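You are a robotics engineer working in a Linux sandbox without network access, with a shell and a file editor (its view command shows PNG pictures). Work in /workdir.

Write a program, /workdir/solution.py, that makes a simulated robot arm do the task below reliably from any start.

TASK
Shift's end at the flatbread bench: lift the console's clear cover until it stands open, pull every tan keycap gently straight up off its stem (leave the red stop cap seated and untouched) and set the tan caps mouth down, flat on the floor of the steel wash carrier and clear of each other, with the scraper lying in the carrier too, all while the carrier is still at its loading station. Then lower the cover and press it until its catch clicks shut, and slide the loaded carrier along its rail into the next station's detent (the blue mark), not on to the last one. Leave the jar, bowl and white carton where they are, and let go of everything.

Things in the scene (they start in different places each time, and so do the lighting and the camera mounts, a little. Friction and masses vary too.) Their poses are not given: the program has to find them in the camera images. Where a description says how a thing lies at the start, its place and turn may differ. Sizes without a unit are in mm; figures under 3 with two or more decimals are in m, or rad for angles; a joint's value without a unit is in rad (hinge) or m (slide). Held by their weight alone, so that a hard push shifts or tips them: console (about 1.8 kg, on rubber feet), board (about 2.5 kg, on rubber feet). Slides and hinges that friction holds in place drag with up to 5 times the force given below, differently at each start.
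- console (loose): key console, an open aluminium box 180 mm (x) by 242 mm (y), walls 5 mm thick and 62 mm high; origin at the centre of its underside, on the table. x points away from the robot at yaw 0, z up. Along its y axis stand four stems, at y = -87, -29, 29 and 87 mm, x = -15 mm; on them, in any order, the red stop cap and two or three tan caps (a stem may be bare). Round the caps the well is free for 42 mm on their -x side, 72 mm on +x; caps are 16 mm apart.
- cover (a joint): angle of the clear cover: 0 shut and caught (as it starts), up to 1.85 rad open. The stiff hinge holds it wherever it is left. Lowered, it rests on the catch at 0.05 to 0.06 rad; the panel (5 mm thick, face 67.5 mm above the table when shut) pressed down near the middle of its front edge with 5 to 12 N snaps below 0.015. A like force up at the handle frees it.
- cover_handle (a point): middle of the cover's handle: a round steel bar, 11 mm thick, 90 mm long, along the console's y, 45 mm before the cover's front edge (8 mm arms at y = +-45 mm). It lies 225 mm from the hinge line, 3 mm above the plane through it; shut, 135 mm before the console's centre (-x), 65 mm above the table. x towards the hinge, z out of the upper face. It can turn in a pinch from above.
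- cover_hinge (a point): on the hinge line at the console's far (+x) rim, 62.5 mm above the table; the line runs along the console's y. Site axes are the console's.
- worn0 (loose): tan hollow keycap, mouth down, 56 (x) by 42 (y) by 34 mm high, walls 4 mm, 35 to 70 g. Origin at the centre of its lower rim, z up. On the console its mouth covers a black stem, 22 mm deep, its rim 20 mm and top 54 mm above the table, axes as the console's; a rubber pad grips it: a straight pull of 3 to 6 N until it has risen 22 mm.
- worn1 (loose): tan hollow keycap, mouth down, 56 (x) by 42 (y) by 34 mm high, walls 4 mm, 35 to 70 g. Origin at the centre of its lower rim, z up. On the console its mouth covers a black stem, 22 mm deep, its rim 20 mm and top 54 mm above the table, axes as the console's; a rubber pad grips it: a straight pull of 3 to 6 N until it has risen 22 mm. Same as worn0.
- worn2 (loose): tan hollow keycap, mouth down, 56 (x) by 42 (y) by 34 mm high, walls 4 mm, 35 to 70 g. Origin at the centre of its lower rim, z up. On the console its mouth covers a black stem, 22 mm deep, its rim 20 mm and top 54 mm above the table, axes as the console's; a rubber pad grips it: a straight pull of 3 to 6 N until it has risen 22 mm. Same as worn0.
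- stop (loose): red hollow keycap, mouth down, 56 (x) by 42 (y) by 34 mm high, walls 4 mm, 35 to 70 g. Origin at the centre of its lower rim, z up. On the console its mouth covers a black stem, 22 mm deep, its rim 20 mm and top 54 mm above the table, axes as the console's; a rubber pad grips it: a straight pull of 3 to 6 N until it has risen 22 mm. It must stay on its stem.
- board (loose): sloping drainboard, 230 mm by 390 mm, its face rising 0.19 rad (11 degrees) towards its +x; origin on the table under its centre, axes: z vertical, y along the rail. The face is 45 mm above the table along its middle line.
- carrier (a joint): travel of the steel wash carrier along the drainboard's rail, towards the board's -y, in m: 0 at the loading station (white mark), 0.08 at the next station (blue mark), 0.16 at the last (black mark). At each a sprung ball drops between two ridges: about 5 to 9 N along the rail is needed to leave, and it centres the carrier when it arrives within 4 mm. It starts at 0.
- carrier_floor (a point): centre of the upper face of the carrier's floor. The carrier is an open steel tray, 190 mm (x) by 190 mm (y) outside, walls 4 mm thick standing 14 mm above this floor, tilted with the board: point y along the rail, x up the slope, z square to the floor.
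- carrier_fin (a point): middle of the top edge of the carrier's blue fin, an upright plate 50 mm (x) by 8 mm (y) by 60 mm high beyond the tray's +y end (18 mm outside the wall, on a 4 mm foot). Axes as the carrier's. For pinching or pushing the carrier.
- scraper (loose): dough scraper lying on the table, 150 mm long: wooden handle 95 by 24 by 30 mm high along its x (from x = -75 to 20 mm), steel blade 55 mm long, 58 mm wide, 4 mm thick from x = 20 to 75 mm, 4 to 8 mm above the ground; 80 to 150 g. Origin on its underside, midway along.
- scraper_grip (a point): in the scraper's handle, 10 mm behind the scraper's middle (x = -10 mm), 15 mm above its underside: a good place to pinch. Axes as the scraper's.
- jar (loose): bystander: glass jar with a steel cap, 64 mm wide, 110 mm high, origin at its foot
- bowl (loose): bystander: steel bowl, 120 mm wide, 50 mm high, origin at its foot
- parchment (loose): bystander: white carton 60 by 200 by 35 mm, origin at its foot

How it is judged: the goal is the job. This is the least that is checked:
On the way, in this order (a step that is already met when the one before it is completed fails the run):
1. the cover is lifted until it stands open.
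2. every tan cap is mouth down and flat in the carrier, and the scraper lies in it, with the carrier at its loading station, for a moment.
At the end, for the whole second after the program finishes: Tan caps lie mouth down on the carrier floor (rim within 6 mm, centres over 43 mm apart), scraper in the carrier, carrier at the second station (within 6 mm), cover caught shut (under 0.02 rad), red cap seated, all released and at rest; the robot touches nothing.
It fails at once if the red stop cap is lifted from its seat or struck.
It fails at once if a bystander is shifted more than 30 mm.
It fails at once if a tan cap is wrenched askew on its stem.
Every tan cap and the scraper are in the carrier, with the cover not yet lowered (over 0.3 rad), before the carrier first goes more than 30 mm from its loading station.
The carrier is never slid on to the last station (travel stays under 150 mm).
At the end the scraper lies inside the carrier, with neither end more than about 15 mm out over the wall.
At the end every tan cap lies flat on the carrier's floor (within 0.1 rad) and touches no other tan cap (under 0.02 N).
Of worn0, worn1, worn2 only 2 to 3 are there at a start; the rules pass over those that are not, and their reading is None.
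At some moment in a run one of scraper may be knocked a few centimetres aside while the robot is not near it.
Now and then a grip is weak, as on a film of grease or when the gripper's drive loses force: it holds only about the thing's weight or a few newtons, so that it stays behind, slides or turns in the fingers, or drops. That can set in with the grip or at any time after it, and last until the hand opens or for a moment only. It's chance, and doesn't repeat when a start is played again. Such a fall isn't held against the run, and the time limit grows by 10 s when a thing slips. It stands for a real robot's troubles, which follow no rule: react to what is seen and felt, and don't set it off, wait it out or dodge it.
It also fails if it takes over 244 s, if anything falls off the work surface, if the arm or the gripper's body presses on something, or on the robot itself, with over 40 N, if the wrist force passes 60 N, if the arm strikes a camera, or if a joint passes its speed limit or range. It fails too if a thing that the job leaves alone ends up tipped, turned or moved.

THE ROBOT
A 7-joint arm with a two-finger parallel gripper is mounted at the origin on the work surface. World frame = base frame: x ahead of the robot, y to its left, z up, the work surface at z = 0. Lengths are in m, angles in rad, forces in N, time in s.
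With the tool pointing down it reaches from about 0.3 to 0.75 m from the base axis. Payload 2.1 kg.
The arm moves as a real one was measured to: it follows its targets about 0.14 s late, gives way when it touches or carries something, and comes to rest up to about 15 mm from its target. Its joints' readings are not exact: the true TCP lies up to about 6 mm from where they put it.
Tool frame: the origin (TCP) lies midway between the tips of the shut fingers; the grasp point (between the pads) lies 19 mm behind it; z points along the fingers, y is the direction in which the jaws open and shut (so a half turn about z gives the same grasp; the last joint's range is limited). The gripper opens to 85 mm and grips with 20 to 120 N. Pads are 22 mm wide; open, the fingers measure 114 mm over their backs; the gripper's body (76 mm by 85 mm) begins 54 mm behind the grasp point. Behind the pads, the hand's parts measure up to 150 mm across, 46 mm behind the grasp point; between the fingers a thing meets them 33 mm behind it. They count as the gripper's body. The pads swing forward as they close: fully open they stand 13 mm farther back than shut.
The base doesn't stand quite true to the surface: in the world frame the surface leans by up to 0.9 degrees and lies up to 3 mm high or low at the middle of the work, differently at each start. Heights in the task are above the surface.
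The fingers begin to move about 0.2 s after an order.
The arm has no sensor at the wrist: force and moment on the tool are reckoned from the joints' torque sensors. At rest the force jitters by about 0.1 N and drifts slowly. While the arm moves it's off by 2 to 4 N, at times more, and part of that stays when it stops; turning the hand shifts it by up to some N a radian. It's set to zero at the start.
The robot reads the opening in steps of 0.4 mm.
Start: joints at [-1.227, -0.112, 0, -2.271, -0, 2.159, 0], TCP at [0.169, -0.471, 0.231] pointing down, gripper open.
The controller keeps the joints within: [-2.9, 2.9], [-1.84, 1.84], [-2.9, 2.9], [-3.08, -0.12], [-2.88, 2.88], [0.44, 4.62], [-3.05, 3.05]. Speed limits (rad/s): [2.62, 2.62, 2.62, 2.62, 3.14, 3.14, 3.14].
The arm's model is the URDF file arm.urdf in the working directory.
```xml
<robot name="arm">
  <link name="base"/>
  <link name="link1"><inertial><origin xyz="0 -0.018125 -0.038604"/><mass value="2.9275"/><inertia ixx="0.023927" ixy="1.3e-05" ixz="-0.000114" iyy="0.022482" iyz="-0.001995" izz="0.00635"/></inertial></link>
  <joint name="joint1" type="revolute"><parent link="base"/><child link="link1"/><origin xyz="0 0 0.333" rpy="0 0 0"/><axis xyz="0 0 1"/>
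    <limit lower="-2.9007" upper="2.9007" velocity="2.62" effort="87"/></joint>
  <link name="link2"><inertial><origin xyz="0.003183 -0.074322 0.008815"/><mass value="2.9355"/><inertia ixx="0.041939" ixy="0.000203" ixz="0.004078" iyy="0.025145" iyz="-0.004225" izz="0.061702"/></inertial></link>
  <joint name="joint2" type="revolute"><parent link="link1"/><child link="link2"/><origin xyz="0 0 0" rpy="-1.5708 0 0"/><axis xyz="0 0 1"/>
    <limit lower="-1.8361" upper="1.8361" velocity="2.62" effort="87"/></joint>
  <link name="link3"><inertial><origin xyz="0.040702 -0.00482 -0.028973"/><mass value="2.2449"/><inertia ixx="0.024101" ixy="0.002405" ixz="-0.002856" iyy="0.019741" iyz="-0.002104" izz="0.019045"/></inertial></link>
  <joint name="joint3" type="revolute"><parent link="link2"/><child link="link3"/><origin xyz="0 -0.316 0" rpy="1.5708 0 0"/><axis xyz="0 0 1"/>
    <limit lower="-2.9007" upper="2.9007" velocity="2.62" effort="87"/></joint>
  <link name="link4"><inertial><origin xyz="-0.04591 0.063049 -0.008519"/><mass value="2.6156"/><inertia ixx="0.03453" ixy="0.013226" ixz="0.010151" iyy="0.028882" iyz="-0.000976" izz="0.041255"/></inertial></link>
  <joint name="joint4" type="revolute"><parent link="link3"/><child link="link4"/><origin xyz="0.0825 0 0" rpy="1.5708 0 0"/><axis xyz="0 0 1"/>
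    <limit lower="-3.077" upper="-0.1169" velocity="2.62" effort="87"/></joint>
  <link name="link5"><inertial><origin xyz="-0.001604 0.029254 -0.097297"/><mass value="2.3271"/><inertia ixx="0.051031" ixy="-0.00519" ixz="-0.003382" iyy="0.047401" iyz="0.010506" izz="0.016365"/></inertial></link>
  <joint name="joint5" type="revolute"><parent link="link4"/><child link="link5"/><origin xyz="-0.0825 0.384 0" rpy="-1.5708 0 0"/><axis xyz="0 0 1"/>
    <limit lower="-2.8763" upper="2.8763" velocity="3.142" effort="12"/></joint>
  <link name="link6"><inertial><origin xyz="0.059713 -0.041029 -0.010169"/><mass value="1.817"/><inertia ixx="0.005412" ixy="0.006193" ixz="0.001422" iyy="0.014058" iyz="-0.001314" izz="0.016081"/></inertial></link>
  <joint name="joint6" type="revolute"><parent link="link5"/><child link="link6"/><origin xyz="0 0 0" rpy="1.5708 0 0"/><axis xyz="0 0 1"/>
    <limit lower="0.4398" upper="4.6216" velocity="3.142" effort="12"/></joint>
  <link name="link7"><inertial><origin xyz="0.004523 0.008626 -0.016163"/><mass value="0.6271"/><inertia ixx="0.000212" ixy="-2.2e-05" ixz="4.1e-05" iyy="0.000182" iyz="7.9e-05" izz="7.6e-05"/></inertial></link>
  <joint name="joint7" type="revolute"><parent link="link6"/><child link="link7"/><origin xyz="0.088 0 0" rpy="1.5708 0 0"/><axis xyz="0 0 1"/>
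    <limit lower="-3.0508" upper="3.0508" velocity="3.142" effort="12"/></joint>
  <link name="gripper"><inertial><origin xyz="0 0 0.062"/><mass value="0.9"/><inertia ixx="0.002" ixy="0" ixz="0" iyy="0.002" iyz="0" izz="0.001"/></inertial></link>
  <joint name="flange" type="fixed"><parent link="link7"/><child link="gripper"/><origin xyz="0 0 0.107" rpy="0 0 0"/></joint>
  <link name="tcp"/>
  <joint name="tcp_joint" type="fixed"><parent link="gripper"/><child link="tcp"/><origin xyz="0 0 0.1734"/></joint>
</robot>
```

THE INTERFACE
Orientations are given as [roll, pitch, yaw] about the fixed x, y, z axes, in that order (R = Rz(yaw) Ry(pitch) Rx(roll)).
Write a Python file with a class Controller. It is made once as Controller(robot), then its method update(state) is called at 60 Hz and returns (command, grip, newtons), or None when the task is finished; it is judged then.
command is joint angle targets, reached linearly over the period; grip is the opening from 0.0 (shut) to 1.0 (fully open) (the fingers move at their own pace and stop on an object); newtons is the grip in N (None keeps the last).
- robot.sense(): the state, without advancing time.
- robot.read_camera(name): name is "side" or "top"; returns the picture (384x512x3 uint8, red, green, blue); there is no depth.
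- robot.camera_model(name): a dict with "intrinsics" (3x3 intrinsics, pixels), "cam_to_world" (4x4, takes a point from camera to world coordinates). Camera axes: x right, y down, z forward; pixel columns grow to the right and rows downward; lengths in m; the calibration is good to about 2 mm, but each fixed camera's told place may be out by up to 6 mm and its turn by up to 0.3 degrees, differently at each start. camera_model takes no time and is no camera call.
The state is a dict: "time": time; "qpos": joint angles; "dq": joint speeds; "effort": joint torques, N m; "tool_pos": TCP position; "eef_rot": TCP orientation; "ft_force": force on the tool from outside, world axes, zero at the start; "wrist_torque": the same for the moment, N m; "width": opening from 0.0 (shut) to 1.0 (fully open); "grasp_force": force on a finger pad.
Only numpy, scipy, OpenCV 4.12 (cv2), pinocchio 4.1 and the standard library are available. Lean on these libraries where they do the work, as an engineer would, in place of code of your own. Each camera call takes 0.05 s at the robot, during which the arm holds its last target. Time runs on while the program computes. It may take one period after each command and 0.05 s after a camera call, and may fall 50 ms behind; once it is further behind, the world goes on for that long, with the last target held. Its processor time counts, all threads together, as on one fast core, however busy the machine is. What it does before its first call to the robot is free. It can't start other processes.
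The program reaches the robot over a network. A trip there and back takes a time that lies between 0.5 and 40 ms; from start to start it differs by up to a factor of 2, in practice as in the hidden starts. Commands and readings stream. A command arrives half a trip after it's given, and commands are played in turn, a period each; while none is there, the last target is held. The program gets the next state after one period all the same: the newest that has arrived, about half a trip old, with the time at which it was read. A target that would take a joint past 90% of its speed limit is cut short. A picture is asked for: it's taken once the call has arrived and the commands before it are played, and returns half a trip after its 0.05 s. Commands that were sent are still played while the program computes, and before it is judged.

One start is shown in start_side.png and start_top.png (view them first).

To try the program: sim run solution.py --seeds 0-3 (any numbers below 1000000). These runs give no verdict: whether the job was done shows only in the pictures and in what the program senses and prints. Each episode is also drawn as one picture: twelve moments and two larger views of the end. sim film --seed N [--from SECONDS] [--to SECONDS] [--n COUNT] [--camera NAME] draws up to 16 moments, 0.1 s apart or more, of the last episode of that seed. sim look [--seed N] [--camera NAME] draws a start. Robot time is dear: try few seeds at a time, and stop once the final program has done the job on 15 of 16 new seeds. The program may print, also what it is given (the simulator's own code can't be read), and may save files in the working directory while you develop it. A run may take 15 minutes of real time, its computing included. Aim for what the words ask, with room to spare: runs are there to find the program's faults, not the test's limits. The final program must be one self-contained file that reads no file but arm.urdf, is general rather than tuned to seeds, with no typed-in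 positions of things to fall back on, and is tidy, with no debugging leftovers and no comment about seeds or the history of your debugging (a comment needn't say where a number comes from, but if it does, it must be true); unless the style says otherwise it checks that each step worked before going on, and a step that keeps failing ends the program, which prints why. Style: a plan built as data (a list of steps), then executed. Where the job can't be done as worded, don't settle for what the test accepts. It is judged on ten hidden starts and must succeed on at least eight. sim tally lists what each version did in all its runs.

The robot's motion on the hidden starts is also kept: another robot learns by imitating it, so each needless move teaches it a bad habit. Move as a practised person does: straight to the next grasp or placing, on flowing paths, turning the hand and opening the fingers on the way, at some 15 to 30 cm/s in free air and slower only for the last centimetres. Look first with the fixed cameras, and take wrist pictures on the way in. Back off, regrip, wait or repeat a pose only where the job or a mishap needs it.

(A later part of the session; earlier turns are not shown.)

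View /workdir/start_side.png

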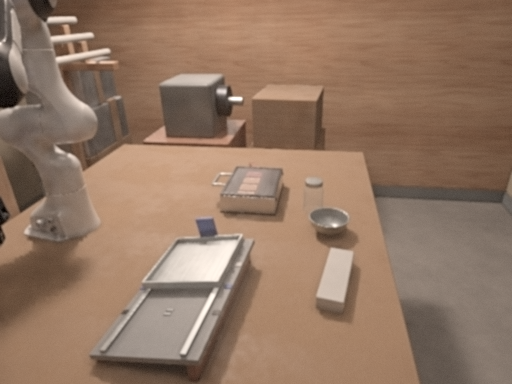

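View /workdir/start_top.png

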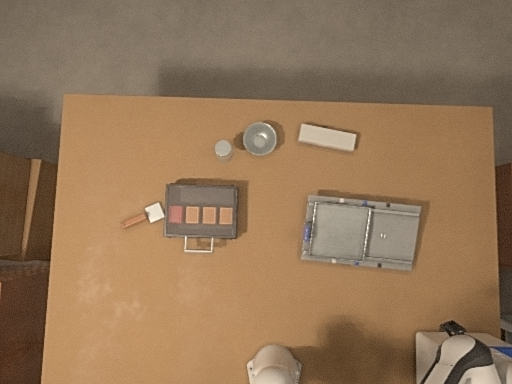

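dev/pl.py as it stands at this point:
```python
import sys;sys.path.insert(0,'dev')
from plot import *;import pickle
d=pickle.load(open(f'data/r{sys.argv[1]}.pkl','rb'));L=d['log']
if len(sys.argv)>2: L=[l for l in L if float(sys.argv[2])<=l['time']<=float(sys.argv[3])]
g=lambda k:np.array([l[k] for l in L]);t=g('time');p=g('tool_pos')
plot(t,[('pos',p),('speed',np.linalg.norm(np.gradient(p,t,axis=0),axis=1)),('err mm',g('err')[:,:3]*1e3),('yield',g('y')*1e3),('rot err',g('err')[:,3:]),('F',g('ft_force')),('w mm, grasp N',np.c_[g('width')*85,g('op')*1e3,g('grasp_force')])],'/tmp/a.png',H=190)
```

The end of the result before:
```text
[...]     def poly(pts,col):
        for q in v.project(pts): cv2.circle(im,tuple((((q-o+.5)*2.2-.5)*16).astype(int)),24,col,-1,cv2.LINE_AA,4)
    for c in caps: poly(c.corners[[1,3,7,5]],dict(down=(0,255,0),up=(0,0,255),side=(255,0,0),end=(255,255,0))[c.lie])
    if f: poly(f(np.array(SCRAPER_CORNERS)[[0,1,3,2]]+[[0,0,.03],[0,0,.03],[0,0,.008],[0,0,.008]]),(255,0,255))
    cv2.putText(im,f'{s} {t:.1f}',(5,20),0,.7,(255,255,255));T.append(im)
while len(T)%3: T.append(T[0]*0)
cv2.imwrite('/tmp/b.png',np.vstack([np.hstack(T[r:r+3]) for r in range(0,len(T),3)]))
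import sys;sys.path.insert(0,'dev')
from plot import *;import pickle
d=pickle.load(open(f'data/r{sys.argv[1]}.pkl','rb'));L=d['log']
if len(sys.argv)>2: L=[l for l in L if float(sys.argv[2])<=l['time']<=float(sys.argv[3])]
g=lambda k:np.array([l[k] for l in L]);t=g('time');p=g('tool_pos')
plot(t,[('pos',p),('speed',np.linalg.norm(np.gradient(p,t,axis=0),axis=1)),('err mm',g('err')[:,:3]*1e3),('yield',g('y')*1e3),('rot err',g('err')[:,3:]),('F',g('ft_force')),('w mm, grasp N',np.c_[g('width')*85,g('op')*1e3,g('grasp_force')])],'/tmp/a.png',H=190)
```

```bash
cd /workdir && cat /tmp/o.txt | head -90; sim film --seed 16 --from 2 --to 14 --n 16; ls -t *.png | head
```

```bash
cd /workdir && python3 dev/pl.py 16 2 14; sim tally
```

```text
seed 16: stopped at 17.10 s: the program stopped with an error, or used up its computing time (17.1 s, 0.45 s of it while the program computed)
  peaks (forces smoothed over 0.04 s; joint_speed as a share of its limit): {'wrist_N': 36.05, 'joint_speed': 0.31}
  printed:
    Traceback (most recent call last):
      File "/workdir/dev/try.py", line 794, in run
        yield from self.execute(step)
      File "/workdir/dev/try.py", line 1305, in execute
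        s.mode=step.name.split()[0]; return (yield from super().execute(step))
                                             ^^^^^^^^^^^^^^^^^^^^^^^^^^^^^^^^
      File "/workdir/dev/try.py", line 812, in execute
        raise Mishap(f"could not {step.name}: {reason}")
    program.Mishap: could not open the cover: the fingers shut to -0 mm
    
    During handling of the above exception, another exception occurred:
    
    Traceback (most recent call last):
      File "/workdir/dev/try.py", line 1319, in update
        r=super().update(st)
      File "/workdir/dev/try.py", line 1287, in update
        try: r = super().update(st)
                 ~~~~~~~~~~~~~~^^^^
      File "/workdir/dev/try.py", line 769, in update
        if next(self.job, "done") == "done":
           ~~~~^^^^^^^^^^^^^^^^^^
      File "/workdir/dev/try.py", line 799, in run
        yield from self.follow([])
      File "/workdir/dev/try.py", line 701, in follow
        raise Mishap("something is in the way of the hand")
    program.Mishap: something is in the way of the hand
       0.0 s  open the cover
       7.1 s    mishap: it slipped from the fingers
       7.1 s  [cover at 0.71, travel 0.000]
       9.1 s    mishap: something is in the way of the hand
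       9.1 s  [cover at 0.71, travel 0.000]
      11.4 s    mishap: the fingers shut to -0 mm
      11.4 s  [cover at 0.71, travel 0.000]
      13.9 s    mishap: the fingers shut to -0 mm
      13.9 s  [cover at 0.71, travel 0.000]
      16.1 s    mishap: the fingers shut to -0 mm
      16.1 s  [cover at 0.71, travel 0.000]
    data/run_1799221635915722425.pkl
      16.6 s  stopping: could not open the cover: the fingers shut to -0 mm
    data/run_1799221636843588669.pkl
seed 17: ran (18.29 s, 0.46 s of it while the program computed)
  peaks (forces smoothed over 0.04 s; joint_speed as a share of its limit): {'wrist_N': 30.38, 'joint_speed': 0.28}
  printed:
       0.0 s  open the cover
       6.5 s    mishap: it slipped from the fingers
       6.5 s  [cover at 0.39, travel 0.000]
       7.5 s    mishap: something is in the way of the hand
       7.5 s  [cover at 0.39, travel 0.000]
      10.7 s    mishap: the fingers shut to -0 mm
      10.7 s  [cover at 0.39, travel 0.000]
      13.1 s    mishap: the fingers shut to 0 mm
      13.1 s  [cover at 0.39, travel 0.000]
      15.6 s    mishap: the fingers shut to 0 mm
      15.6 s  [cover at 0.39, travel 0.000]
      16.1 s  stopping: could not open the cover: the fingers shut to 0 mm
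    data/run_1799221636732238076.pkl
seed 18: ran (59.86 s, 1.3 s of it while the program computed)
  peaks (forces smoothed over 0.04 s; joint_speed as a share of its limit): {'wrist_N': 12.89, 'joint_speed': 0.79}
  printed:
       0.0 s  open the cover
       6.4 s    mishap: it slipped from the fingers
       6.4 s  [cover at 0.31, travel 0.000]
      11.3 s  scraper
      18.3 s  [forced drop at [413.4 165.4 148.3]]
      18.9 s    mishap: it slipped from the fingers
      18.9 s  [cover at 1.76, travel 0.000]
      20.8 s    seen: 0 caps in place, 0 on stems, astray: []
      24.3 s    mishap: the fingers shut to 35 mm
      24.3 s  [cover at 1.76, travel 0.000]
      26.7 s    seen: 0 caps in place, 0 on stems, astray: []
      33.8 s    set down +15 mm from the expected height
      36.3 s    seen: 0 caps in place, 0 on stems, astray: []
      42.8 s    set down +2 mm from the expected height
      45.4 s    seen: 0 caps in place, 0 on stems, astray: []
      45.4 s  lower the cover
      49.8 s    mishap: the fingers shut to 0 mm
      49.8 s  [cover at 1.76, travel 0.000]
      51.6 s    mishap: the fingers shut to 0 mm
      51.6 s  [cover at 1.76, travel 0.000]
      53.4 s    mishap: the fingers shut to 0 mm
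      53.4 s  [cover at 1.76, travel 0.000]
      55.2 s    mishap: the fingers shut to 0 mm
      55.2 s  [cover at 1.76, travel 0.000]
      57.0 s    mishap: the fingers shut to 0 mm
      57.0 s  [cover at 1.76, travel 0.000]
      57.6 s  stopping: could not lower the cover: the fingers shut to 0 mm
    data/run_1799221727082140255.pkl
picture: /workdir/pics/part_2_16.png
start_side.png
start_top.png
```

```text
version 1, dev/probe0.py: 2 runs, on seeds 0-1; peak wrist force 0 N, highest fall 0 mm, largest shift of a thing to be left alone 0 mm
version 2, dev/probe0.py: 24 runs, on seeds 0-23; peak wrist force 0 N, highest fall 0 mm, largest shift of a thing to be left alone 0 mm
version 3, dev/probe1.py: 1 runs, on seeds 3; peak wrist force 1 N, highest fall 0 mm, largest shift of a thing to be left alone 0 mm
version 4, dev/try.py: 1 runs, on seeds 3; peak wrist force 20 N, highest fall 0 mm, largest shift of a thing to be left alone 0 mm
version 5, dev/try.py: 4 runs, on seeds 4-7; peak wrist force 23 N, highest fall 0 mm, largest shift of a thing to be left alone 0 mm
version 6, dev/try.py: 4 runs, on seeds 8-11; peak wrist force 19 N, highest fall 97 mm, largest shift of a thing to be left alone 0 mm
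version 7, dev/try.py: 4 runs, on seeds 0-1,6,19; peak wrist force 25 N, highest fall 1 mm, largest shift of a thing to be left alone 0 mm
version 8, dev/try.py: 4 runs, on seeds 12-15; peak wrist force 64 N, highest fall 98 mm, largest shift of a thing to be left alone 0 mm
version 9, dev/try.py: 4 runs, on seeds 12-15; peak wrist force 32 N, highest fall 102 mm, largest shift of a thing to be left alone 0 mm
version 10, dev/try.py: 3 runs, on seeds 16-18; peak wrist force 36 N, highest fall 60 mm, largest shift of a thing to be left alone 24 mm
The program as it stands hasn't run.
```

View /workdir/pics/part_2_16.png

View /tmp/a.png

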